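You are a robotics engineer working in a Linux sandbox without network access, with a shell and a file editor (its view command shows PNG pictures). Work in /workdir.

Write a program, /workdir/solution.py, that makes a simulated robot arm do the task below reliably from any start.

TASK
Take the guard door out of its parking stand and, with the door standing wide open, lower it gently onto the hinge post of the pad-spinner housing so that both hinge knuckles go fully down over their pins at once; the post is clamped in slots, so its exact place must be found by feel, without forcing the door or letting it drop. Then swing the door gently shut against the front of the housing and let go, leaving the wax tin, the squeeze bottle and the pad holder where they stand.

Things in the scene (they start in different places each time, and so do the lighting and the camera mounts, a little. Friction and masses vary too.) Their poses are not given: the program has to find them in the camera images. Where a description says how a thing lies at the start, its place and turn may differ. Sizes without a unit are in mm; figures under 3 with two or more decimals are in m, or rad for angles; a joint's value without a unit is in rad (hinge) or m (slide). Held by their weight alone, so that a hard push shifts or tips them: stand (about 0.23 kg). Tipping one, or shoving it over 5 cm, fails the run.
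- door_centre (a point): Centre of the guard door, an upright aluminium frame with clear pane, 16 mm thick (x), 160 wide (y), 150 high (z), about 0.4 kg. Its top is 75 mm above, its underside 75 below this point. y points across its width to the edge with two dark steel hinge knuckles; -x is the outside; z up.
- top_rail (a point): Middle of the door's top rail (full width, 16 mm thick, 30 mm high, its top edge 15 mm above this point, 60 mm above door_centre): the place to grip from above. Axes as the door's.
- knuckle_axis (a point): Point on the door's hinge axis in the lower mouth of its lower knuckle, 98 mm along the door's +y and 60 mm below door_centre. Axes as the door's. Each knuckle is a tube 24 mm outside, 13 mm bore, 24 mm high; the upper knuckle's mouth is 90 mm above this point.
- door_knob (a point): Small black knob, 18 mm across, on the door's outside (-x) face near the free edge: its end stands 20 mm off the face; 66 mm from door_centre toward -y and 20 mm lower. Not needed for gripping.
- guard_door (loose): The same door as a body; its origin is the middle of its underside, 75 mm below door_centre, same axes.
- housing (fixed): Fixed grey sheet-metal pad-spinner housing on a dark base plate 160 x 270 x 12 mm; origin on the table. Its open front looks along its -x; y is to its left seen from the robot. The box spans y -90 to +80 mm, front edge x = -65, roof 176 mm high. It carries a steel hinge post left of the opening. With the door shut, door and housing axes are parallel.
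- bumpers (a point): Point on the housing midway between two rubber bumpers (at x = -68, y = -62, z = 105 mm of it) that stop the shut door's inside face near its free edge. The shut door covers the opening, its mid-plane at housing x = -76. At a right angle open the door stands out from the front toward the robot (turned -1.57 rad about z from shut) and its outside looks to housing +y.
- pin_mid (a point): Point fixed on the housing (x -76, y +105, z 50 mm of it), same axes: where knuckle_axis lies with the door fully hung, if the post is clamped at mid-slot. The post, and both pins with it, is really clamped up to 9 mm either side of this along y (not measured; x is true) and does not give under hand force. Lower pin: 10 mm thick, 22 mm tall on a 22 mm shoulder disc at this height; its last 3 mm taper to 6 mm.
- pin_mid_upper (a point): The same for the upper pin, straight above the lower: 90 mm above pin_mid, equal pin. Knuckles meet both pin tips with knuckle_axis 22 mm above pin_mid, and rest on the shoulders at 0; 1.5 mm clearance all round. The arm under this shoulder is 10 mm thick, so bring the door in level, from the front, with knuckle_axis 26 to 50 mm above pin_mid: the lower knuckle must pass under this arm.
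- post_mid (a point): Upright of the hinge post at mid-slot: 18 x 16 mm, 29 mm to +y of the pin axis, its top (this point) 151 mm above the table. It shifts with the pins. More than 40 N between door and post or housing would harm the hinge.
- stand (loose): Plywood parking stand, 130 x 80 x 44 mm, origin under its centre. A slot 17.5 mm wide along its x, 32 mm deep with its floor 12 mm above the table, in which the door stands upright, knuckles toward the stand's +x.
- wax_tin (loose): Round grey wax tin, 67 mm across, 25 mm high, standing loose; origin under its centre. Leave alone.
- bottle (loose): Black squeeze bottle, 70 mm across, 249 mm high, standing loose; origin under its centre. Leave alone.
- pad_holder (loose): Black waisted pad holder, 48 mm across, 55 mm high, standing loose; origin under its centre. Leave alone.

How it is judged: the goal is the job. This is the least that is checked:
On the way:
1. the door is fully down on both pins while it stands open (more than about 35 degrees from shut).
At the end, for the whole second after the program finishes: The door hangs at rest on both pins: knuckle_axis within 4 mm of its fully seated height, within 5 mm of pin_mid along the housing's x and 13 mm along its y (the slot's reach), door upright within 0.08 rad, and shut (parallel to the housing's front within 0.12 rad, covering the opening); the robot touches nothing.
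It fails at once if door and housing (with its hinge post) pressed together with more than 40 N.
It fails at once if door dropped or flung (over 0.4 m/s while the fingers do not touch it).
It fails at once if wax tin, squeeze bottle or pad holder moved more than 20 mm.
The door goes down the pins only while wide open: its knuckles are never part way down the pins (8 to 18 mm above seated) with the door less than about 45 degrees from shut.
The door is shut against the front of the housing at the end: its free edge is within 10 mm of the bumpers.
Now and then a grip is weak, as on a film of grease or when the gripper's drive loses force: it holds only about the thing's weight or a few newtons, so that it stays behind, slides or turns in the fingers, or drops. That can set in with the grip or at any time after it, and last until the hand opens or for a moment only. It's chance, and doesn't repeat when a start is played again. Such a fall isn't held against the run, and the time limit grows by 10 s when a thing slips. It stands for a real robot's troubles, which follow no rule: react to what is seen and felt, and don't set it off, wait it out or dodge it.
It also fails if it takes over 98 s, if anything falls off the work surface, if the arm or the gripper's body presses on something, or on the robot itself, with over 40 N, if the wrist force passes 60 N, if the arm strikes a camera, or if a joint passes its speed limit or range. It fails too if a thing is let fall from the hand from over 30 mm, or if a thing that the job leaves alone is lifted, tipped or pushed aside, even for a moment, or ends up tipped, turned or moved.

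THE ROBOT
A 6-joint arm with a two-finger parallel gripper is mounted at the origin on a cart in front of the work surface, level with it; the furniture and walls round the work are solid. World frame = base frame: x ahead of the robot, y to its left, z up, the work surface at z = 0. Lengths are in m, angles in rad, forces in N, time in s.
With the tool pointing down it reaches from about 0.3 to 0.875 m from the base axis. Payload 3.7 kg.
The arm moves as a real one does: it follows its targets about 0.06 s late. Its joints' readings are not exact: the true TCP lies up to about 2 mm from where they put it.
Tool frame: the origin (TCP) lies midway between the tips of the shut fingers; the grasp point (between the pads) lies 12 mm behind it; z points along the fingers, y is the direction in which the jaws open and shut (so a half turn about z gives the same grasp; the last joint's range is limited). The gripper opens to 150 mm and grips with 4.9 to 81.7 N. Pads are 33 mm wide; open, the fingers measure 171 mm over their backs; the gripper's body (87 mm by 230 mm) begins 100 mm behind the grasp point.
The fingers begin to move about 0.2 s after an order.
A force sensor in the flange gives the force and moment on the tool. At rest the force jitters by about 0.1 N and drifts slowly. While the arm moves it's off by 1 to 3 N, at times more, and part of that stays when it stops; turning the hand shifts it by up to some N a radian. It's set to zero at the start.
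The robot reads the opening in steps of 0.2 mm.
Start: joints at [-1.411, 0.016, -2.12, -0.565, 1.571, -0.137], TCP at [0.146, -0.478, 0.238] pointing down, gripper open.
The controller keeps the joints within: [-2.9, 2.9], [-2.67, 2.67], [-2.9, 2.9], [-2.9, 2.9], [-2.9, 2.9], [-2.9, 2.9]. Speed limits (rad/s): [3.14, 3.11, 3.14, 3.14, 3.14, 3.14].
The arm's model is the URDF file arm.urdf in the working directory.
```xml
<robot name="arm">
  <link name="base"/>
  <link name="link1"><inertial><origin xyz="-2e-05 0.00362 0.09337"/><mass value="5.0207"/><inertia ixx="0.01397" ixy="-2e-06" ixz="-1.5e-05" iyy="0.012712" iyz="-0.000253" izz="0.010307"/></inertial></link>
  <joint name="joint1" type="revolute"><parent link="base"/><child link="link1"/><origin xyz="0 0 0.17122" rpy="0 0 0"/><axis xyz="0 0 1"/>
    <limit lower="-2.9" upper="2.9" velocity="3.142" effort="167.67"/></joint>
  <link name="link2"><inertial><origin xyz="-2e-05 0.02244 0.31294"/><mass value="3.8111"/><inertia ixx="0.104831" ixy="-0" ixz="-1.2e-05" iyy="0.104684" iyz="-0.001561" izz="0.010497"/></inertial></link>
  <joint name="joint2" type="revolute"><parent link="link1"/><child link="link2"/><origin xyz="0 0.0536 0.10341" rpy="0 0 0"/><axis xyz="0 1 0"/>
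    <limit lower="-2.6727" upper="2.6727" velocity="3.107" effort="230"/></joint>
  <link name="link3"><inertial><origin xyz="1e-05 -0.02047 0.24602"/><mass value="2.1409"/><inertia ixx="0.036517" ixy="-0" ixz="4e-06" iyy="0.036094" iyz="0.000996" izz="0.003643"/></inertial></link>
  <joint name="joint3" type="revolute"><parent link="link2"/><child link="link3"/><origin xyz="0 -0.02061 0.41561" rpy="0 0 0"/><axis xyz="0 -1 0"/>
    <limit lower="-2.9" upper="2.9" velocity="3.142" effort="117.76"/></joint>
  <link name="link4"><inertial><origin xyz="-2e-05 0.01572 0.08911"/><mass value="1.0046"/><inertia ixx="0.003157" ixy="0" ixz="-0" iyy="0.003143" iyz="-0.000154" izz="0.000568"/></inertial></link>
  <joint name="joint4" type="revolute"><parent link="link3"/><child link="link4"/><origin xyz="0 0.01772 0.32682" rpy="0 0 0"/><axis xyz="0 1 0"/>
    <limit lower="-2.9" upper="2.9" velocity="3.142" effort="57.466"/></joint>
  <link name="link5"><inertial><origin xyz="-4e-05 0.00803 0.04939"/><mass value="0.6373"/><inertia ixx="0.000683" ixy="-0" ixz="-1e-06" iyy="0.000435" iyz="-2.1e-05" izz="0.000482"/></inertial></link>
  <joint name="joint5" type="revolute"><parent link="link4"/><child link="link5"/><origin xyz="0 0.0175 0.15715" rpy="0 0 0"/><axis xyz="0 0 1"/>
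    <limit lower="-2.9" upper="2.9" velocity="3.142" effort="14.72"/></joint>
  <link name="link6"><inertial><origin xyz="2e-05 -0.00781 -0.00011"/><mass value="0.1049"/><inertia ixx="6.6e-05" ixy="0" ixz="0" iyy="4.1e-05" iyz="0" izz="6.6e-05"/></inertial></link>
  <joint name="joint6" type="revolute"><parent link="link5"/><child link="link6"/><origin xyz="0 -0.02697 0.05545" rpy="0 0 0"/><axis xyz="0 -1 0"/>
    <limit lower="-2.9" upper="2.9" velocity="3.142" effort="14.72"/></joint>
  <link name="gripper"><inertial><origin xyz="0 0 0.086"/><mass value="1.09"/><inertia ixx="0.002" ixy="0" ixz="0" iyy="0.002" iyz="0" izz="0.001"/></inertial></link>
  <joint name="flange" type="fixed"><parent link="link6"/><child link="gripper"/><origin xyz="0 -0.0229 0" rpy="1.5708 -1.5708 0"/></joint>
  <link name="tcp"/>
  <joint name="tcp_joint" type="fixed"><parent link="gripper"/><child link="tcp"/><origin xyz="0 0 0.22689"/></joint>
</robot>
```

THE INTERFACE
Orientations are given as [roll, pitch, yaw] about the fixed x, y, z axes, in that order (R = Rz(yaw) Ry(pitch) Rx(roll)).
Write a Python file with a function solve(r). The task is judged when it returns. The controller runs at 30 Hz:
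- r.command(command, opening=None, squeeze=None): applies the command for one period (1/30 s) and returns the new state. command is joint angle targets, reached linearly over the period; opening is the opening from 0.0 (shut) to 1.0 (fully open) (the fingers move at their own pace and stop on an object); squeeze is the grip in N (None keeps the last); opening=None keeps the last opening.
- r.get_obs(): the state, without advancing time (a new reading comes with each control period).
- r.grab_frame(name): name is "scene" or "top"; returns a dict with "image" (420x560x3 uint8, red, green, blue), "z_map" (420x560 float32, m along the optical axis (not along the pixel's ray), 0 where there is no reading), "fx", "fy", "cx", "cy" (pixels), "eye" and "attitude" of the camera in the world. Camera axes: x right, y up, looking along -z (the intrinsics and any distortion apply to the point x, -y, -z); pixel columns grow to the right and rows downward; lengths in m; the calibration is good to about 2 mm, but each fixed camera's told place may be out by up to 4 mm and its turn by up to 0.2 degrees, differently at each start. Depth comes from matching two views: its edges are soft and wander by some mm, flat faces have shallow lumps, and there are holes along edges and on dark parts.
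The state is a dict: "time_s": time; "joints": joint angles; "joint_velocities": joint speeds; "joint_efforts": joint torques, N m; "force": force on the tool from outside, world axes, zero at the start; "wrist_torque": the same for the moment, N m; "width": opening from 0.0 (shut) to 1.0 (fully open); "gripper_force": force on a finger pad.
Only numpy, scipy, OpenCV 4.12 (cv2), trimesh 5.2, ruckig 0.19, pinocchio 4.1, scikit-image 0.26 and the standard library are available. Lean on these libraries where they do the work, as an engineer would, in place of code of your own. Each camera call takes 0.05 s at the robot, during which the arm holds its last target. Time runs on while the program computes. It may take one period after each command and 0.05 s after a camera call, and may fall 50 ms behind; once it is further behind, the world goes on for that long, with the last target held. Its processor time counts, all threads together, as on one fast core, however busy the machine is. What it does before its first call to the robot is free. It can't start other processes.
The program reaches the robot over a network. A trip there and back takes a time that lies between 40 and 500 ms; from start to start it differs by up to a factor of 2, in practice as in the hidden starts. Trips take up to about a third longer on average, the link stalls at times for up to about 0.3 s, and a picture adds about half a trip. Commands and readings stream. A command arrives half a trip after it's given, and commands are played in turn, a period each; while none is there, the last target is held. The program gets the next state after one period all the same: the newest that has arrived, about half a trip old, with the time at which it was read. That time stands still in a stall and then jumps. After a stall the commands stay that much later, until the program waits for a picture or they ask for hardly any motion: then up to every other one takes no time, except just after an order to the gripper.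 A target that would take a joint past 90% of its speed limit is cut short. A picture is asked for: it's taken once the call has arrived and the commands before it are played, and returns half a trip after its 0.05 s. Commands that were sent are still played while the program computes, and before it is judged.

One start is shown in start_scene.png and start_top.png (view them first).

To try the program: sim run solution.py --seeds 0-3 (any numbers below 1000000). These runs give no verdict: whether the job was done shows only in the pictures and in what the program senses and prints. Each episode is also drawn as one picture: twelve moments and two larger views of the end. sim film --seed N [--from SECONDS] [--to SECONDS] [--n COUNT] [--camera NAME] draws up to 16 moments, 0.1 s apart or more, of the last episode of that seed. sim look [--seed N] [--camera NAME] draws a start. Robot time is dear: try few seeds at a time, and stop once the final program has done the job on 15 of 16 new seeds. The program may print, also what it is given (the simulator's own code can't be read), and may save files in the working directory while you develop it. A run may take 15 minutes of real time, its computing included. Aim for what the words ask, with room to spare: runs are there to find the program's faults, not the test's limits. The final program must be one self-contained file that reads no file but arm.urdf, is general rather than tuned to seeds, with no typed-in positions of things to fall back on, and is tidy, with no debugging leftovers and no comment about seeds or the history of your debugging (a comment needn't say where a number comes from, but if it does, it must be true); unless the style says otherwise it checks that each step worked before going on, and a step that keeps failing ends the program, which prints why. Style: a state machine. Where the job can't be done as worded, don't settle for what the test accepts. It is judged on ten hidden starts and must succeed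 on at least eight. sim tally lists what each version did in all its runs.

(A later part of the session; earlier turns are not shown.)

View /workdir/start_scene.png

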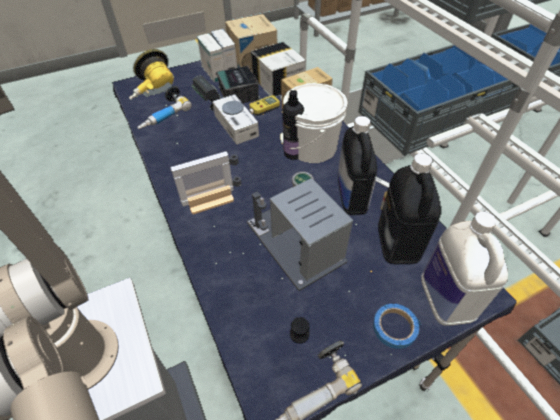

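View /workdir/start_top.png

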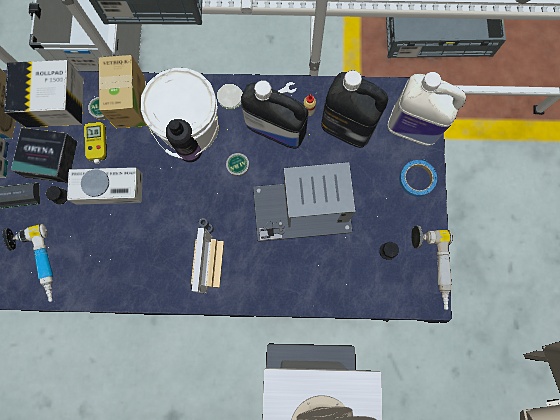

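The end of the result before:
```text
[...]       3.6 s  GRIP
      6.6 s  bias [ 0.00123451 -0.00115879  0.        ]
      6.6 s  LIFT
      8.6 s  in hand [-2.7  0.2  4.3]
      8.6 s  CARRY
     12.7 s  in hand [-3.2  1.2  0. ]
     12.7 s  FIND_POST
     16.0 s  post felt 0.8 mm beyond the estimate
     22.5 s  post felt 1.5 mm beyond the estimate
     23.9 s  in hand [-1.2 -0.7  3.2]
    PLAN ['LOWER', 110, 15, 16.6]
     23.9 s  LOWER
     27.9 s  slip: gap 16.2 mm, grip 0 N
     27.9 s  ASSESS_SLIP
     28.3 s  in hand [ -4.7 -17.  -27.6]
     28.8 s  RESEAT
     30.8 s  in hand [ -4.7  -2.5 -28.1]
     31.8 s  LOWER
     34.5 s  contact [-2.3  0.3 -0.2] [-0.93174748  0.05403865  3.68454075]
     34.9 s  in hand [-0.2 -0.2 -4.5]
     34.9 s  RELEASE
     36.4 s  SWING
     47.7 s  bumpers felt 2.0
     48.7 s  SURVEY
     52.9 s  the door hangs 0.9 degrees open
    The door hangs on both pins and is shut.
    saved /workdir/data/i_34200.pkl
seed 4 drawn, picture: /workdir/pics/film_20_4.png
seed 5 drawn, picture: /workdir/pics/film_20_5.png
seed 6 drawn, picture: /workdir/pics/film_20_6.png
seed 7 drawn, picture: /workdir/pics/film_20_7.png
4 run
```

```bash
cd /workdir; sim film --seed 4 --from 10.3 --to 11.8 --n 12; sim film --seed 5 --from 14.2 --to 17 --n 12;  sim film --seed 6 --from 20.3 --to 23 --n 12; python - <<'E'
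import pickle,cv2,numpy as np
ims=[]
for k in('34225','32379'):
  log,fr,m=pickle.load(open(f'/workdir/data/i_{k}.pkl','rb'))
  ims.append(np.hstack([cv2.resize(f['image'][120:320,130:400,::-1],None,fx=3,fy=3,interpolation=cv2.INTER_CUBIC) for f in fr[-2:]]))
cv2.imwrite('/workdir/pics/z1.png',np.vstack(ims))
E
```

View /workdir/pics/z1.png

```text
picture: /workdir/pics/part_0_4.png
picture: /workdir/pics/part_1_5.png
picture: /workdir/pics/part_2_6.png
```

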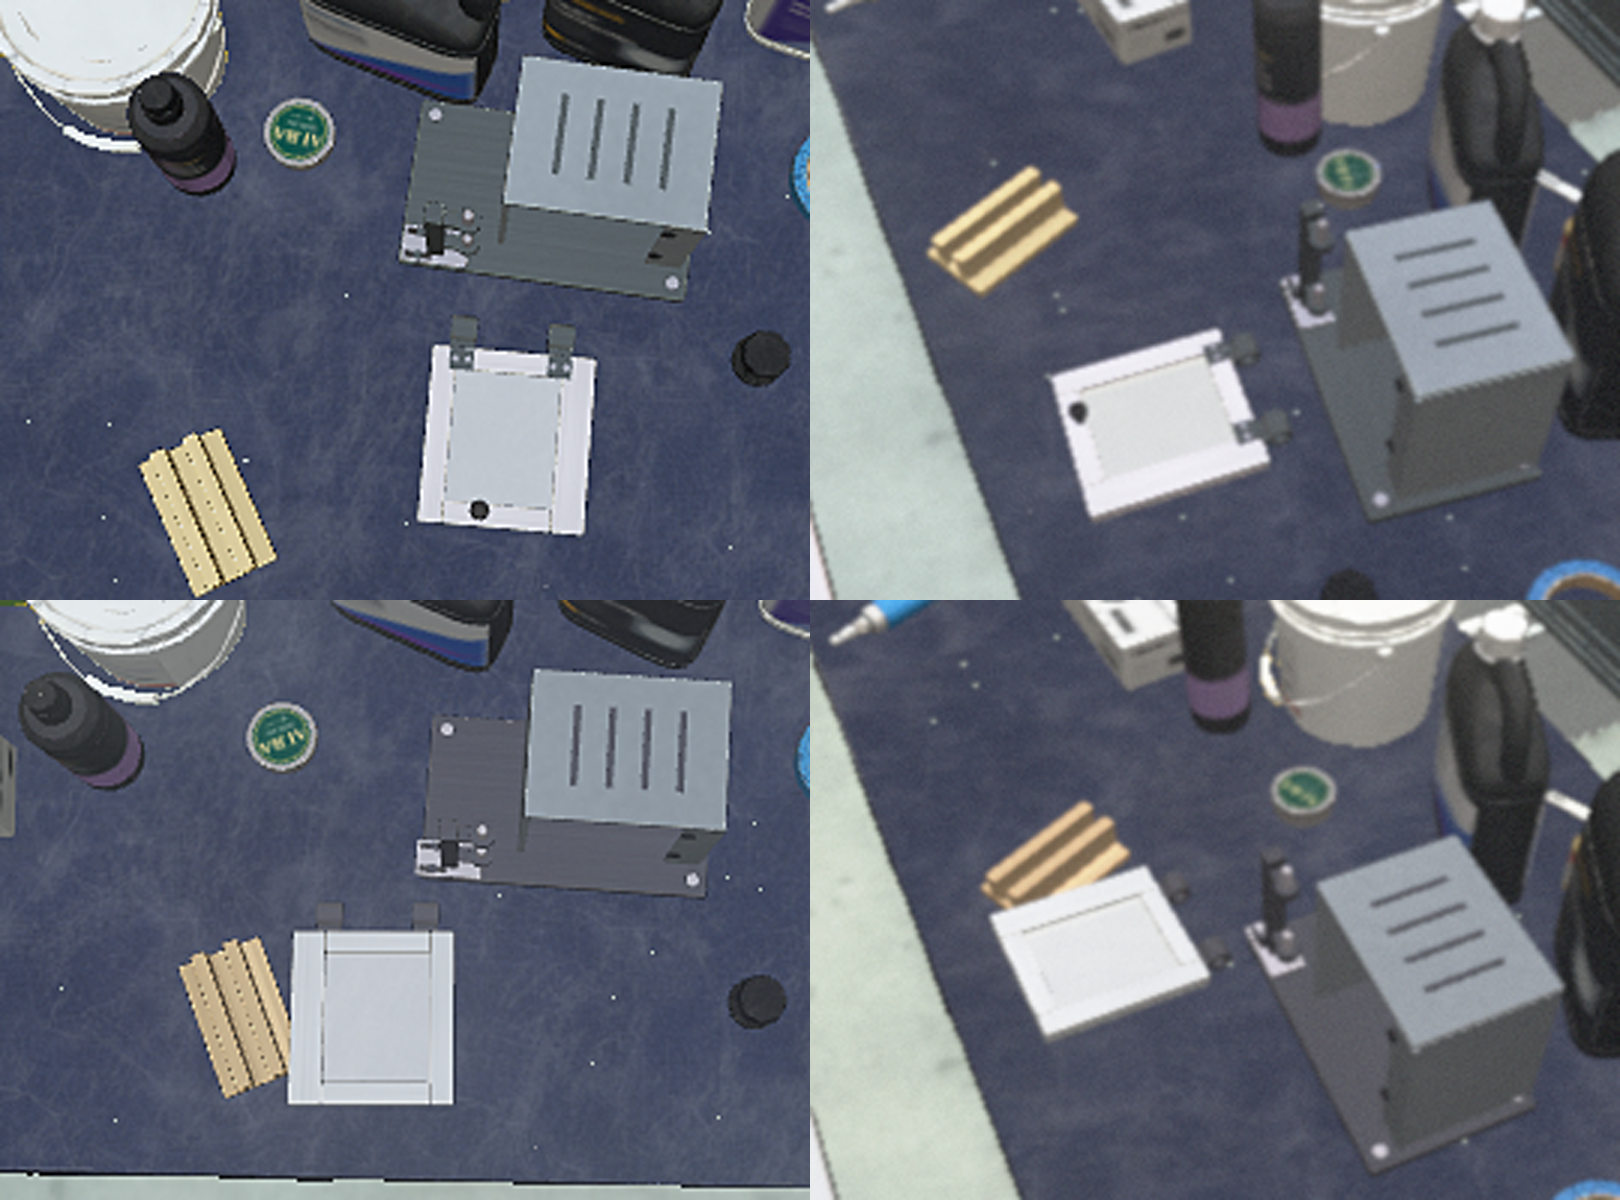

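View /workdir/pics/part_1_5.png

View /workdir/pics/part_0_4.png

View /workdir/pics/part_2_6.png

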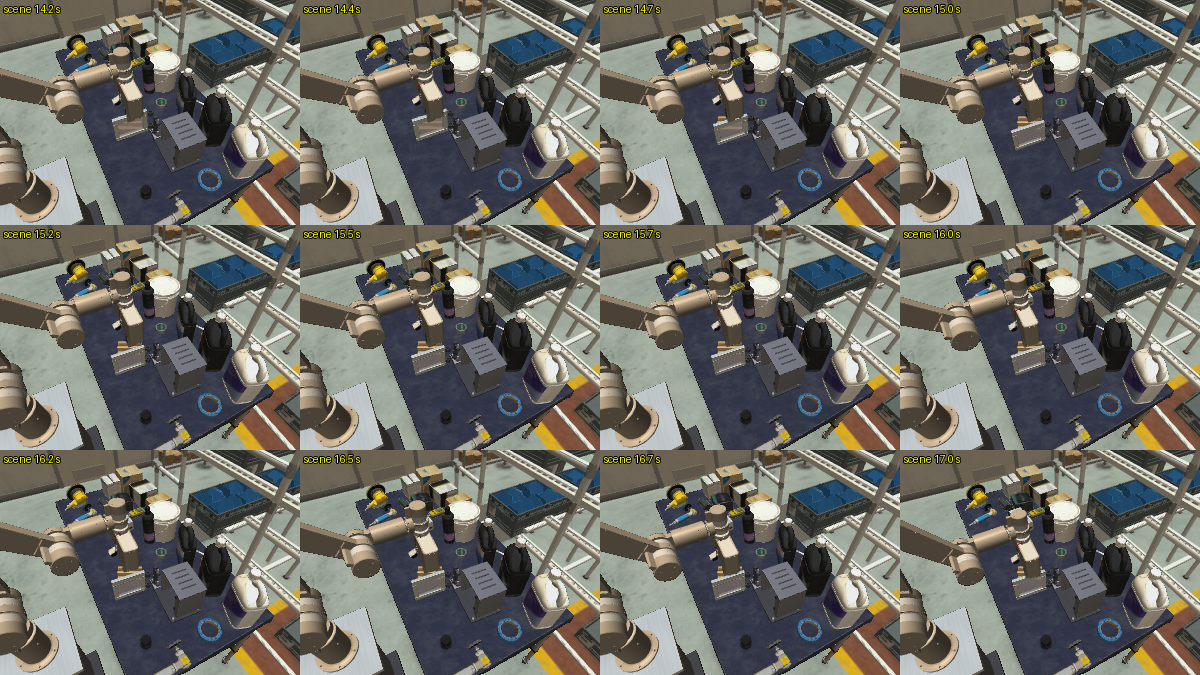

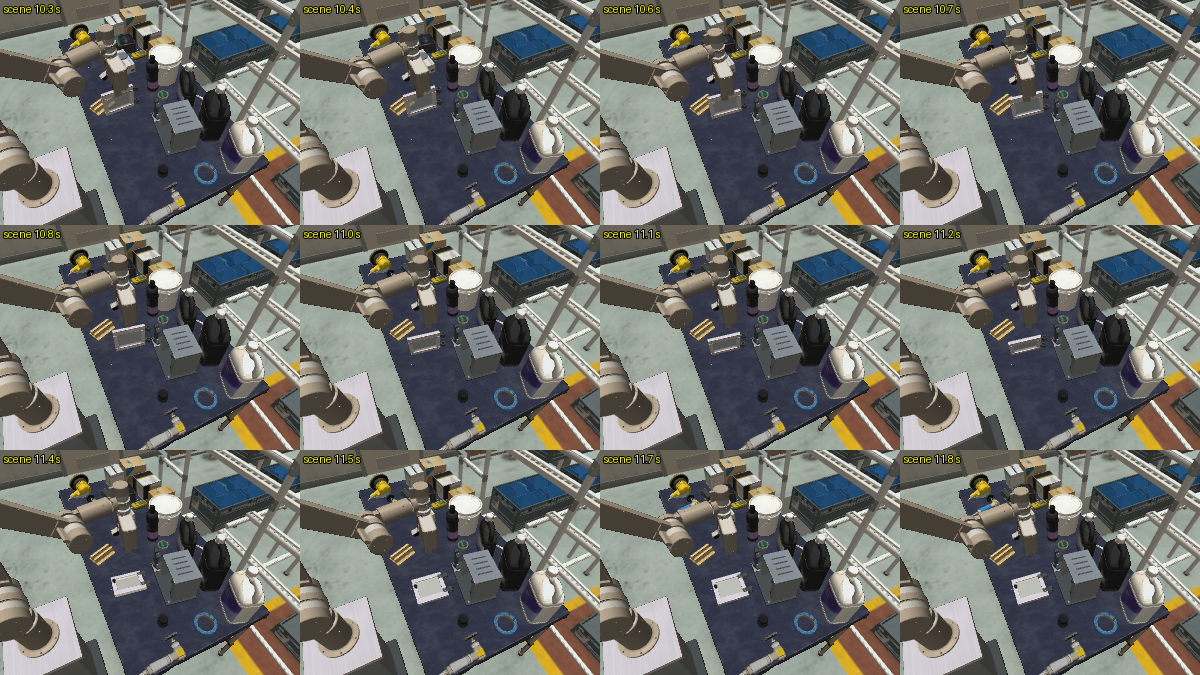

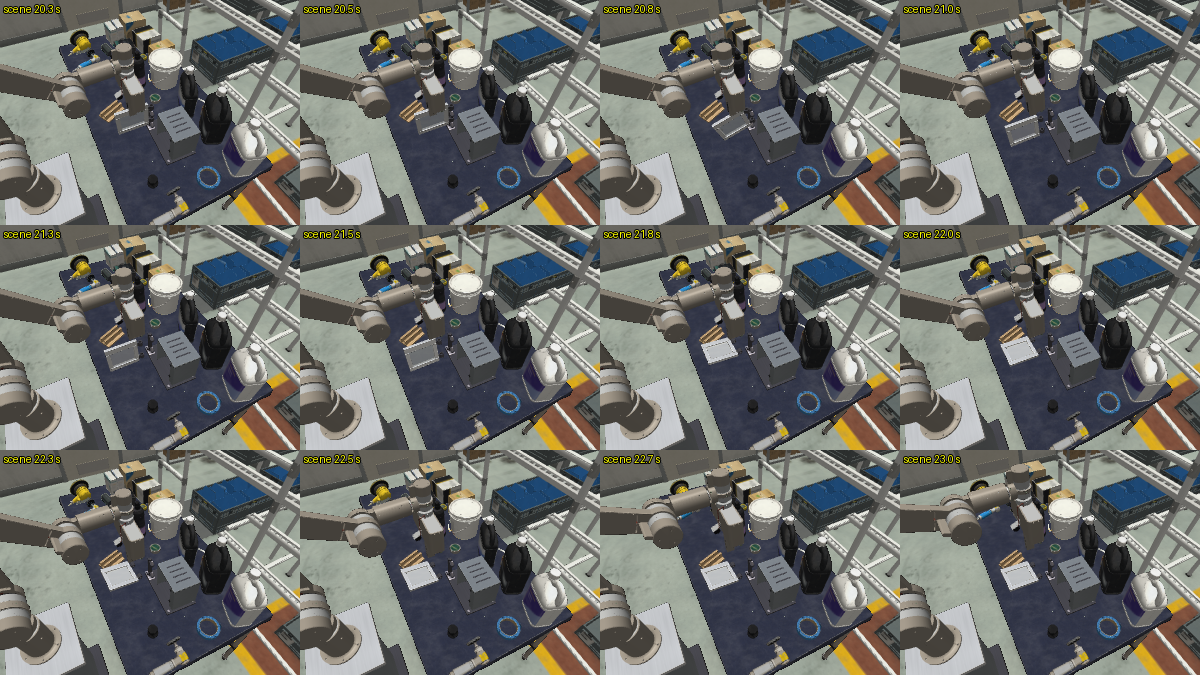

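```bash
cd /workdir; python - <<'E'
exec(open('dev/ed.py').read())
rep('''            params = optimize.least_squares(
                lambda p: np.r_[misses(p), 0.002 * (p - start)], params,
                loss="cauchy", f_scale=0.0007, x_scale=0.01).x
''','''            params = params + optimize.least_squares(
                lambda change: np.r_[misses(params + change), 0.002 * change], np.zeros(len(params)),
                loss="cauchy", f_scale=0.0007, x_scale=0.01).x
''')
rep('0.120, 0.130        # the bottom rail\'s top face, as seen in pictures','0.124, 0.130        # the bottom rail\'s top face, as it shows in pictures')
rep('''        return np.mean(abs(rise) < 0.010) > 0.9 and not np.sum(abs(rise) > 0.016) > 1''','''        return np.mean(abs(rise) < 0.010) > 0.9 and np.sum(abs(rise) > 0.016) <= 1''')
# grip watch
rep('''        self.order = STROKE
        self.holding = False
''','''        self.order = STROKE         # the gap ordered between the fingers
        self.least_grip = None      # while the door is held, the grip below which it counts as slipping
''')
between('        if self.holding and not','    def wait_until','''        if self.least_grip is not None and not self.grips_rail(self.least_grip):
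            self.least_grip = None
            raise Slip(f"gap {mm(self.gap)} mm, grip {self.state['gripper_force']:.0f} N")

    def grips_rail(self, least_grip=0.0):
        return abs(self.gap - DOOR_THICKNESS) < 0.003 and self.state["gripper_force"] >= least_grip

''')
rep('self.holding, self.order = False, gap','self.least_grip, self.order = None, gap')
between('class Job:','def solve','''class Job:
    """Each state is a method of the same name that returns the next state."""

    def __init__(self, robot):
        self.robot = robot
        self.arm = Arm(robot)
        self.home = self.arm.target
        self.overview = None        # the last top view without the arm in it
        self.hinge = None           # pose of the lower pin's seat, with the housing's heading
        self.door = None            # pose of the door where it is to be gripped
        self.opening = None         # of the door on the pins, rad from shut
        self.seated = False         # the knuckles have been felt down on their shoulders
        self.hold = None            # the door in the hand's frame: [along, up, pitch]
        self.bias = np.zeros(3)     # what the scene camera adds to a reading of the hold
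        self.trouble = None         # the last thing that went wrong

    def run(self):
        state, tries = State.SURVEY, Counter()
        while state is not State.DONE:
            tries[state] += 1
            if tries[state] > MAX_TRIES:
                raise Failure(f"{state.name} was tried {MAX_TRIES} times; last trouble: {self.trouble}")
            self.say(state.name)
            try:
                state = getattr(self, state.name.lower())()
            except Slip as slip:
                state = self.retry(State.ASSESS_SLIP, f"slip: {slip}")

    def say(self, text):
        print(f"{self.arm.state['time_s']:5.1f} s  {text}")

    def retry(self, state, trouble):
        self.trouble = trouble
        self.say(trouble)
        return state

    def look(self, camera):
        view = View(self.robot.grab_frame(camera))
        self.arm.state = self.robot.get_obs()
        return view

    # The door in the hand

    def held_door(self):
        return slid(self.arm.target, self.hold)

    def knuckle_offset(self):
        """Where the held door's lower knuckle is from its seat, in the housing's axes."""
        return (place(self.held_door(), KNUCKLE) - self.hinge[:3]) @ turn(self.hinge[3])

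    def hand_for(self, door):
        pitch = door[4] - self.hold[2]
        return np.r_[door[:3] - turn(door[3], pitch) @ [self.hold[0], 0.0, self.hold[1]], door[3], pitch]

    def hand_at_post(self, x, y, z):
        """The hand's pose that has the door wide open, its knuckle this far from the seat."""
        return self.hand_for(shifted(hung_pose(self.hinge, WIDE_OPEN), turn(self.hinge[3]) @ [x, y, z]))

    def shift_in_hand(self):
        """By the scene camera, how the door lies off its place in the hand."""
        shift = self.look("scene").door_shift(self.held_door())
        if shift is None:
            raise Slip("the door is not seen in the hand")
        return shift - self.bias

    def update_hold(self):
        along, up, pitch = self.shift_in_hand()
        along, _, up = turn(0.0, self.hold[2]) @ [along, 0.0, up]
        self.hold = self.hold + [along, up, pitch]

    def check_hold(self, limits=HOLD_LIMITS):
        shift = self.shift_in_hand()
        self.say(f"in hand {mm(shift)}")
        if np.any(abs(shift) > limits):
            raise Slip(f"the door has moved {mm(shift[:2])} mm and {shift[2]:.3f} rad in the fingers")
        return shift

    def close_on_rail(self):
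        """Bring the open fingers to the top rail of self.door and grip; False if that fails."""
        arm = self.arm
        self.hold = np.array([0.0, GRIP_DEPTH, 0.0])
        arm.move(self.hand_for(self.door), 0.2 if arm.order > LOOSE_GAP else 0.05)
        arm.set_gap(min(arm.order, CLEAR_GAP))
        arm.settle()
        arm.order = 0.0
        if arm.wait_until(lambda: arm.grips_rail(FIRM_GRIP), 1.5):
            arm.least_grip = FIRM_GRIP
            return True
        return False

    def after_bad_grip(self, state):
        """Open again; a weak grip on the rail is tried anew in place, a miss needs a new look."""
        arm = self.arm
        on_rail = arm.grips_rail()
        trouble = f"bad grip: gap {mm(arm.gap)} mm, {arm.state['gripper_force']:.0f} N"
        arm.set_gap(LOOSE_GAP if on_rail else CLEAR_GAP)
        return self.retry(state if on_rail else State.SURVEY, trouble)

    def back_out(self):
        """Withdraw the door level toward the robot, until it is no nearer the post than the standoff."""
        forward = turn(self.hinge[3])[:, 0]
        too_deep = (self.arm.target[:3] - self.hand_at_post(-STANDOFF, 0.0, 0.0)[:3]) @ forward
        self.arm.move(shifted(self.arm.target, -max(too_deep, 0.0) * forward), 0.12)

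    # The states of an untroubled run

    def survey(self):
        """Look with the arm out of the way, and go on from wherever the door is."""
        if np.linalg.norm(self.arm.target[:2] - self.home[:2]) > 0.01:
            self.arm.travel(self.home)
        top, scene = self.look("top"), self.look("scene")
        self.overview = top
        if self.hinge is None:
            self.hinge = find_hinge(top, scene)
        if self.hinge is None:
            return self.retry(State.SURVEY, "the housing is not found")
        self.opening = find_hung_door(top, self.hinge)
        if self.opening is None:
            self.seated = False
            self.door = find_standing_door(top, scene)
        else:
            self.say(f"the door hangs {np.degrees(self.opening):.1f} degrees open")
            if self.seated:
                return State.DONE if self.opening < SHUT else self.retry(State.SWING, "the door is ajar")
            if self.opening < 1.0:
                raise Failure("the door has swung to before it was felt to be down on the pins")
            self.door = hung_pose(self.hinge, self.opening)
        if self.door is None:
            return self.retry(State.SURVEY, "the door neither stands upright nor hangs on the pins")
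        self.arm.order = APPROACH_GAP
        self.arm.travel(self.door)
        return State.GRIP if self.opening is None else State.RESEAT

    def grip(self):
        """Grip the standing door, and note how the scene camera sees it in a fresh grip."""
        if not self.close_on_rail():
            return self.after_bad_grip(State.GRIP)
        bias = self.look("scene").level_door_shift(self.held_door())
        if bias is not None:
            self.bias = bias
        return State.LIFT

    def lift(self):
        arm = self.arm
        arm.move(shifted(arm.target, (CARRY_RISE - self.knuckle_offset()[2]) * UP), 0.08)
        # A straight lift cannot move the door along itself, and only now is its ledge in sight.
        self.bias[0] += self.check_hold(HOLD_LIMITS * [np.inf, 1.0, 1.0])[0]
        return State.CARRY

    def carry(self):
        self.back_out()
        self.arm.move(self.hand_at_post(-STANDOFF, POST_OFFSET, CARRY_RISE), 0.15)
        self.arm.settle()
        self.check_hold()
        return State.FIND_POST

    def find_post(self):
        """Touch the upright's front face and then its side with the lower knuckle."""
        arm = self.arm
        forward, left, _ = turn(self.hinge[3]).T
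        front = -POST_HALF_X - KNUCKLE_RADIUS
        side = POST_OFFSET - POST_HALF_Y - KNUCKLE_RADIUS

        arm.move(self.hand_at_post(front - 0.006, POST_OFFSET, CARRY_RISE), 0.04)
        if not self.touch_post(forward, self.hand_at_post(front, POST_OFFSET, CARRY_RISE), 0.018):
            return self.retry(State.CARRY, "the post's front was not felt")
        arm.move(self.hand_at_post(front - 0.005, POST_OFFSET, CARRY_RISE), 0.05)
        arm.move(self.hand_at_post(front - 0.005, 0.0, CARRY_RISE), 0.06)
        arm.move(self.hand_at_post(-0.002, 0.0, CARRY_RISE), 0.05)
        if not self.touch_post(left, self.hand_at_post(0.0, side, CARRY_RISE), 0.022):
            return self.retry(State.CARRY, "the post's side was not felt")
        arm.move(self.hand_at_post(0.0, 0.0, PIN_HEIGHT + 0.006), 0.03)
        self.opening = WIDE_OPEN
        self.check_hold()
        return State.LOWER

    def touch_post(self, direction, expected, distance):
        """Feel along `direction`, and correct the hinge's place by where the touch came."""
        contact = self.arm.feel(direction, distance, POST_TOUCH)
        if contact is None:
            return False
        error = (contact - expected[:3]) @ direction
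        self.say(f"post felt {mm(error):+} mm from the estimate")
        self.hinge = shifted(self.hinge, error * direction)
        return True

    def lower(self):
        """Go down the pins to the shoulders, giving way to any sideways force."""
        arm = self.arm
        rest = arm.settle()
        lever = turn(self.held_door()[3]) @ (KNUCKLE + UP * (KNUCKLE_SPACING / 2 + GRIP_DEPTH - FLANGE_TO_TCP))
        trust = 20.0        # in the torque, against the noisier force
        blend = np.linalg.pinv(np.vstack([np.eye(3), trust * pin.skew(lever)])) * np.repeat([1.0, trust], 3)

        def force():
            return blend @ (arm.wrench - rest)

        def give_way():
            push = force() * [1.0, 1.0, 0.0]
            size = np.linalg.norm(push)
            return push / max(size, 1e-9) * np.clip(0.0003 * (size - 0.4), 0.0, 0.001)

        seat = arm.target[2] - self.knuckle_offset()[2]
        contact = None
        # Slowly past the tips, faster down the pins, slowest onto the shoulders.
        for level, lead in ((PIN_HEIGHT - 0.005, 0.0009), (0.005, 0.0014), (-0.005, 0.0006)):
            if contact is None and arm.target[2] > seat + level:
                contact = arm.creep(-UP, arm.target[2] - seat - level, lambda: force()[2] > SUPPORT_FORCE,
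                                    lead=lead, drift=give_way)
        self.check_hold()
        if contact is not None and contact[2] - seat < 0.006:
            self.say(f"shoulders felt {mm(contact[2] - seat):+} mm from the estimate")
            return State.RELEASE
        arm.move(shifted(arm.target, (CARRY_RISE - self.knuckle_offset()[2]) * UP), 0.02)
        return self.retry(State.CARRY, "the knuckles did not come down on their shoulders")

    def release(self):
        arm = self.arm
        self.seated = True
        arm.set_gap(CLEAR_GAP)
        arm.move(np.r_[arm.target[:2], HUNG_TOP + 0.020, arm.target[3], 0.0], 0.1)
        return State.SWING

    def pusher(self, opening, height=-0.020):
        """The hand's pose with the back of a shut finger at the hung door's outside."""
        door = hung_pose(self.hinge, opening)
        outside = DOOR_THICKNESS / 2 + FINGER_THICKNESS
        return np.r_[place(door, [KNUCKLE[0] - PUSH_RADIUS, outside, height]), door[3:]]

    def swing(self):
        """Push the door round with the shut fingers until the bumpers are felt.

        The door is not held for this, as a finger on its inside would meet the roof.
        """
        arm = self.arm
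        start, nearly_shut = self.opening + 0.15, 0.085
        above = self.pusher(start, height=0.020)
        arm.order = 0.0
        if np.linalg.norm(above[:2] - arm.target[:2]) > 0.15:
            arm.travel(above)
        arm.move(above, 0.15)
        arm.set_gap(0.0)
        arm.move(self.pusher(start), 0.08)
        arm.follow(lambda s: self.pusher(start + s * (nearly_shut - start)), start - nearly_shut, 0.45, 0.5)
        forward = turn(self.hinge[3])[:, 0]
        contact = arm.feel(forward, PUSH_RADIUS * nearly_shut + 0.010, BUMPER_TOUCH)
        self.say("the bumpers were not felt" if contact is None else
                 f"bumpers felt {mm((contact - self.pusher(0.0)[:3]) @ forward):+} mm from the estimate")
        arm.move(shifted(arm.target, -0.015 * forward), 0.02)
        return State.SURVEY

    # The states that deal with a slip

    def assess_slip(self):
        """Find out whether the door is gone, on the pins, or still to be put down."""
        arm = self.arm
        arm.least_grip = None
        if arm.wait_until(lambda: not arm.grips_rail(), 0.3):
            return self.retry(State.SURVEY, "the door has left the fingers")
        self.update_hold()
        if self.hold[1] < 0.0:
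            raise Slip("the door is below the fingertips")
        offset = self.knuckle_offset()
        if np.hypot(*offset[:2]) < 0.008 and offset[2] < PIN_HEIGHT - 0.005:
            self.door = shifted(hung_pose(self.hinge, self.opening), max(offset[2], 0.0) * UP)
            arm.set_gap(LOOSE_GAP)
            return State.RESEAT
        return State.STAND_DOWN

    def reseat(self):
        """Grip the door afresh where it hangs on the pins, ease it off the shoulders and level it."""
        if not self.close_on_rail():
            return self.after_bad_grip(State.RESEAT)
        self.update_hold()
        door = self.held_door()
        pivot = KNUCKLE + UP * (KNUCKLE_SPACING + KNUCKLE_HEIGHT) / 2
        level = np.r_[place(door, pivot) - turn(door[3]) @ pivot + 0.003 * UP, door[3], 0.0]
        self.arm.move(self.hand_for(level), 0.01)
        return State.LOWER

    def stand_down(self):
        """Put the door back if it is still in its slot, else stand it on bare table; loosen the grip."""
        arm = self.arm
        arm.least_grip = 0.0
        held = self.held_door()
        underside = held[2] - DOOR_HEIGHT - abs(np.sin(held[4])) * DOOR_WIDTH / 2
        put_back = np.linalg.norm(arm.target[:2] - self.door[:2]) < 0.003 and underside < STAND_HEIGHT
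        if put_back:
            standing = shifted(arm.target, (self.door[2] - DOOR_HEIGHT - underside) * UP)
        else:
            arm.move(self.hand_for(np.r_[held[:2], HUNG_TOP + CARRY_RISE, held[3], 0.0]), 0.04)
            self.back_out()
            self.door = self.free_spot()
            arm.move(np.r_[self.hand_for(self.door)[:2], arm.target[2:]], 0.1)
            self.update_hold()
            standing = self.hand_for(self.door)
        height = min(0.006, arm.target[2] - standing[2])
        arm.move(shifted(standing, height * UP), 0.08)
        rest = arm.settle()
        arm.creep(-UP, height + 0.004, lambda: (arm.wrench - rest)[2] > SUPPORT_FORCE)
        arm.set_gap(LOOSE_GAP)
        if put_back:
            return State.GRIP
        shift = self.look("scene").door_shift(self.door)
        if shift is None or abs(shift[2]) > 0.04:
            arm.set_gap(CLEAR_GAP)
            return self.retry(State.SURVEY, "the door does not stand where it was put")
        self.door = slid(self.door, [shift[0] - self.bias[0], 0.0, 0.0])
        return State.GRIP

    def free_spot(self):
        """The nearest pose, no nearer the housing, in which the held door can stand on bare table."""
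        here = self.held_door()
        footprint = grid((-0.090, 0.120), (-0.020, 0.020), 0.005) - DOOR_HEIGHT * UP
        offsets = grid((-0.06, 0.0), (-0.15, 0.15), 0.01) @ turn(self.hinge[3]).T
        for offset in sorted(offsets, key=np.linalg.norm):
            spot = np.r_[here[:2] + offset[:2], DOOR_HEIGHT, here[3], 0.0]
            if self.overview.is_bare_table(place(spot, footprint)):
                return spot
        raise Failure("there is no bare table to stand the slipping door on")


''')
between('# How the job is done.','class Failure','''# How the job is done.
GRIP_DEPTH = 0.029          # fingertips below the door's top
SQUEEZE, FIRM_GRIP = 60.0, 35.0
APPROACH_GAP, CLEAR_GAP = 0.060, 0.036
LOOSE_GAP = 0.024           # lets the door settle between the fingers but not fall over
HOLD_LIMITS = np.array([0.006, 0.005, 0.02])    # along, up, pitch: more than this is a slip
CARRY_RISE = 0.037          # knuckle above its seat while it is brought in
STANDOFF = 0.040            # knuckle in front of the pins, clear of post and base plate
TRAVEL_HEIGHT = 0.290       # fingertips above the housing and the door
PUSH_RADIUS = 0.150         # hinge axis to the fingers that push the door shut
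WIDE_OPEN, SHUT = np.pi / 2, 0.045              # rad from parallel to the housing's front
POST_TOUCH, BUMPER_TOUCH = 0.15, 0.5            # N m at the wrist
SUPPORT_FORCE = 2.5         # N upward that show the door has come down on something
MAX_TRIES = 6


''')
rep('''def mm(length)''','''def grid(x_range, y_range, step):
    """Points covering a level rectangle."""
    x, y = np.meshgrid(*(np.arange(low, high + step / 2, step) for low, high in (x_range, y_range)))
    return np.c_[x.ravel(), y.ravel(), np.zeros(x.size)]


def mm(length)''')
between('def post_shift','def find_standing_door','''def post_shift(view, housing):
    """A first guess at the post's place in its slots, from the upper pin's bright tip."""
    places = grid((-0.005, 0.005), (-POST_TRAVEL, POST_TRAVEL), 0.0005)
    tips = place(housing, places + PIN_MID + UP * (KNUCKLE_SPACING + PIN_HEIGHT))
    tip_face = grid((-0.002, 0.002), (-0.002, 0.002), 0.001)
    return places[view.sample(view.grey, tips[:, None] + tip_face).mean(axis=1).argmax(), 1]


def knuckle_evidence(view, door):
    """Share of the upper knuckle's top where the depth picture shows something that high."""
    top = grid((-0.006, 0.010), (-0.008, 0.008), 0.002) + KNUCKLE + UP * (KNUCKLE_SPACING + KNUCKLE_HEIGHT)
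    return np.mean(abs(view.seen_above(place(door, top))) < 0.03)


''')
rep('''    def creep(self, direction, distance, touched, lead=0.0009, speed=0.006, drift=None):''','''    def creep(self, direction, distance, touched, lead=0.0009, speed=0.008, drift=None):''')
between('    def feel(self','# ------------------------------------------------------------------------------ the job','''    def feel(self, direction, distance, torque):
        """Creep sideways to a touch, which the torque shows more cleanly than the force."""
        rest = self.settle()
        axis = np.cross(UP, direction)
        return self.creep(direction, distance, lambda: (self.wrench - rest)[3:] @ axis > torque)


''')
rep('''the door has slipped in the fingers; if so it is stood down and gripped afresh.''','''the door has slipped in the fingers (ASSESS_SLIP); if so it is gripped afresh, on the pins
(RESEAT) or after being put down (STAND_DOWN). A door that has fallen over ends the job.''')
save()
E
OMP_NUM_THREADS=1 python dev/tv.py data/r_*.pkl; python - <<'E'
import sys;sys.path[:0]=['/workdir']
from solution import *
import pickle,glob
np.set_printoptions(precision=4,suppress=True)
for p in sorted(glob.glob('/workdir/data/r_*.pkl')):
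    l,fr,m=pickle.load(open(p,'rb'));a,b=View(fr[0]),View(fr[1]);print(p[-11:],find_hinge(a,b),find_standing_door(a,b))
E
echo '{"34225":["CARRY",1,2,16.5],"31501":["FIND_POST",60,15,16.6],"32379":["FIND_POST",250,2,16.5],"34200":["LIFT",12,15,16.6]}' > dev/plan.json
sim run dev/inj.py --seeds 4-7
```

```text
data/r_31057.pkl [-1.5 -0.2 -1.7] [-1.  -0.4 -0.5] [-0.5 -0.  -2.1] [ 1.5 -2.9 -3.4] [-1.   0.3 -4.6] [-0.  -0.2 -5.5] [-0.5 -0.4 -2.7] [-1.  -1.8 -3.4] [-1.  -0.  -3.7] [-0.  -0.4 -1.4] [-2.5 -0.3 -3.1] [-2.5 -0.7 -7.7] [-0.5  0.  -2.9] [-2.  -0.1 -5.1] [-1.5 -0.1 -4. ] 
data/r_31501.pkl [-2.9 -0.3 -6.3] [ 0.1 -0.3  1.4] [-1.9 -0.1 -4. ] [ 0.1 -0.4 -2.7] 
data/r_31530.pkl [ -3.1  -0.6 -10.1] [-0.6 -2.2  0.1] [ 0.4 -2.4  0.8] [-0.1 -2.4 -6.9] 
data/r_32379.pkl [ 2.4 -0.  -3.8] [-1.6 -0.2 -6.1] [-1.6  0.4 -7.5] [ 1.4  0.6 -3.3] 
data/r_32530.pkl [ 0.7 -0.3 -2. ] [ 0.2 -1.2 -0.7] [-0.3 -0.8 -3.3] [ 1.2 -0.6 -3. ] 
data/r_33853.pkl [ 1.9 -0.9 10.2] [-0.1 -1.5  3.1] [ 0.4 -2.2  3.6] [-0.1 -1.8 -0.3] [ -2.6  -5.3 -23.8] 
data/r_34078.pkl [-1.5 -0.1 -4.3] [-1.5  7.  -3.5] [-2.  -0.2 -6. ] [-3.5 -0.  -3.9] [-0.  -0.5 -4.4] [-0.   0.1 -8.3] [ 0.5 -0.2 -6.8] 
data/r_34200.pkl [-1.2  0.2  4. ] [-1.2 -0.3  2.3] [ 0.3 -0.6  4.2] [-0.2 -0.2 -1.4] 
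data/r_34225.pkl [ 1.1 -0.2  1.5] [ 1.1 -2.1 -1.8] [ 2.1 -1.7  0.9] [ 2.1 -1.8 -3.2] 
r_31057.pkl [0.5915 0.1206 0.05   0.1107 0.    ] [ 0.3969  0.301   0.162  -0.1441  0.    ]
r_31501.pkl [ 0.5965  0.0324  0.05   -0.0864  0.    ] [ 0.5176  0.1857  0.162  -0.4961  0.    ]
r_31530.pkl [0.5842 0.1666 0.05   0.1161 0.    ] [ 0.3979  0.2185  0.162  -0.457   0.    ]
r_32379.pkl [ 0.5869  0.0835  0.05   -0.049   0.    ] [0.4308 0.298  0.162  0.4359 0.    ]
r_32530.pkl [ 0.6003  0.0919  0.05   -0.1654  0.    ] [0.4157 0.381  0.162  0.2112 0.    ]
r_33853.pkl [ 0.581   0.0448  0.05   -0.1982  0.    ] [0.4747 0.2302 0.162  0.0867 0.    ]
r_34078.pkl [0.6028 0.08   0.05   0.0347 0.    ] [ 0.5119  0.2807  0.162  -0.273   0.    ]
r_34200.pkl [ 0.4886  0.044   0.05   -0.1098  0.    ] [ 0.4948  0.2817  0.162  -0.03    0.    ]
r_34225.pkl [ 0.6259  0.0899  0.05   -0.1687  0.    ] [0.394  0.3313 0.162  0.4131 0.    ]
seed 4: ran (16.62 s, 0.12 s of it while the program computed)
  peaks (forces smoothed over 0.04 s; joint_speed as a share of its limit): {'wrist_N': 4.57, 'joint_speed': 0.35}
  printed:
      0.0 s  SURVEY
      3.8 s  GRIP
      7.0 s  LIFT
      8.6 s  in hand [ 0.1  0.5 -2. ]
    PLAN ['CARRY', 1, 2, 16.5]
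      8.6 s  CARRY
      8.9 s  slip: gap 16.2 mm, grip 0 N
      8.9 s  ASSESS_SLIP
      9.0 s  the door has left the fingers
      9.0 s  SURVEY
     13.0 s  the door neither stands upright nor hangs on the pins
     13.0 s  SURVEY
     13.5 s  the door neither stands upright nor hangs on the pins
     13.5 s  SURVEY
     14.0 s  the door neither stands upright nor hangs on the pins
     14.0 s  SURVEY
     14.6 s  the door neither stands upright nor hangs on the pins
     14.6 s  SURVEY
     15.2 s  the door neither stands upright nor hangs on the pins
    Stopped: SURVEY was tried 6 times; last trouble: the door neither stands upright nor hangs on the pins
    saved /workdir/data/i_34225.pkl
seed 5: ran (73.63 s, 0.33 s of it while the program computed)
  peaks (forces smoothed over 0.04 s; joint_speed as a share of its limit): {'wrist_N': 11.9, 'joint_speed': 0.36}
  printed:
      0.0 s  SURVEY
      3.8 s  GRIP
      7.0 s  LIFT
      8.8 s  in hand [-2.1 -0.  -7. ]
      8.8 s  CARRY
     11.9 s  in hand [ 1.5 -0.1  0.1]
    PLAN ['FIND_POST', 60, 15, 16.6]
     11.9 s  FIND_POST
     14.3 s  slip: gap 16.0 mm, grip 4 N
     14.3 s  ASSESS_SLIP
     15.1 s  slip: the door is not seen in the hand
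     15.1 s  ASSESS_SLIP
     15.1 s  the door has left the fingers
     15.1 s  SURVEY
     18.8 s  the door neither stands upright nor hangs on the pins
     18.8 s  SURVEY
     19.6 s  the door neither stands upright nor hangs on the pins
     19.6 s  SURVEY
     20.3 s  the door neither stands upright nor hangs on the pins
     20.3 s  SURVEY
     23.2 s  GRIP
     26.4 s  LIFT
     28.4 s  in hand [-1.2  0.5 -3.5]
     28.4 s  CARRY
     29.7 s  in hand [ 0.5 -0.2 -2.2]
     29.7 s  FIND_POST
     33.8 s  post felt +1.1 mm from the estimate
     40.6 s  post felt +1.0 mm from the estimate
     41.7 s  in hand [ 2.  -0.2 -2.6]
     41.7 s  LOWER
     53.2 s  in hand [ 1.  -0.1 -5.7]
     53.2 s  shoulders felt -0.1 mm from the estimate
     53.2 s  RELEASE
     54.8 s  SWING
     66.7 s  bumpers felt -0.8 mm from the estimate
     67.7 s  SURVEY
     72.2 s  the door hangs 1.4 degrees open
    The door hangs on both pins and is shut.
    saved /workdir/data/i_31501.pkl
seed 6: ran (79.73 s, 0.17 s of it while the program computed)
  peaks (forces smoothed over 0.04 s; joint_speed as a share of its limit): {'wrist_N': 19.21, 'joint_speed': 0.35}
  printed:
      0.0 s  SURVEY
      3.8 s  GRIP
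      7.1 s  LIFT
      8.8 s  in hand [ 2.4  0.2 -3.8]
      8.8 s  CARRY
     11.4 s  in hand [-3.   0.1 -4.7]
    PLAN ['FIND_POST', 250, 2, 16.5]
     11.4 s  FIND_POST
     15.2 s  post felt +0.3 mm from the estimate
     21.6 s  post felt -1.0 mm from the estimate
     22.7 s  in hand [ -2.5 -12.1 -90.5]
     22.7 s  slip: the door has moved [ -2.5 -12.1] mm and -0.090 rad in the fingers
     22.7 s  ASSESS_SLIP
     23.5 s  STAND_DOWN
     31.2 s  GRIP
     33.5 s  LIFT
     35.3 s  in hand [-2.3 -0.6 -8.2]
     35.3 s  CARRY
     36.9 s  in hand [ 1.5 -0.7 -6.4]
     36.9 s  FIND_POST
     39.1 s  post felt -3.9 mm from the estimate
     45.5 s  post felt -0.5 mm from the estimate
     46.6 s  in hand [ 1.5 -0.7 -6.2]
     46.6 s  LOWER
     58.2 s  in hand [ 1.   0.1 -9.2]
     58.2 s  shoulders felt -0.3 mm from the estimate
     58.2 s  RELEASE
     59.9 s  SWING
     72.8 s  bumpers felt +1.5 mm from the estimate
     73.8 s  SURVEY
     78.3 s  the door hangs 1.1 degrees open
    The door hangs on both pins and is shut.
    saved /workdir/data/i_32379.pkl
seed 7: ran (62.28 s)
  peaks (forces smoothed over 0.04 s; joint_speed as a share of its limit): {'wrist_N': 9.94, 'joint_speed': 0.36}
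  printed:
      0.0 s  SURVEY
      3.6 s  GRIP
    PLAN ['LIFT', 12, 15, 16.6]
      6.6 s  LIFT
      7.4 s  slip: gap 16.0 mm, grip 2 N
      7.4 s  ASSESS_SLIP
      8.1 s  slip: the door is below the fingertips
      8.1 s  ASSESS_SLIP
      8.1 s  the door has left the fingers
      8.1 s  SURVEY
     14.5 s  GRIP
     17.5 s  LIFT
     19.2 s  in hand [-1.4 -0.1  5.5]
     19.2 s  CARRY
     23.3 s  in hand [ 2.  -0.5  2.6]
     23.3 s  FIND_POST
     26.5 s  post felt +0.3 mm from the estimate
     32.7 s  post felt +1.7 mm from the estimate
     33.8 s  in hand [ 0.5 -0.8  3. ]
     33.8 s  LOWER
     42.9 s  in hand [ 1.  -0.5  0.1]
     42.9 s  shoulders felt +0.3 mm from the estimate
     42.9 s  RELEASE
     44.6 s  SWING
     55.6 s  bumpers felt -0.3 mm from the estimate
     56.6 s  SURVEY
     60.9 s  the door hangs 1.0 degrees open
    The door hangs on both pins and is shut.
    saved /workdir/data/i_34200.pkl
seed 4 drawn, picture: /workdir/pics/film_24_4.png
seed 5 drawn, picture: /workdir/pics/film_24_5.png
seed 6 drawn, picture: /workdir/pics/film_24_6.png
seed 7 drawn, picture: /workdir/pics/film_24_7.png
4 run
```

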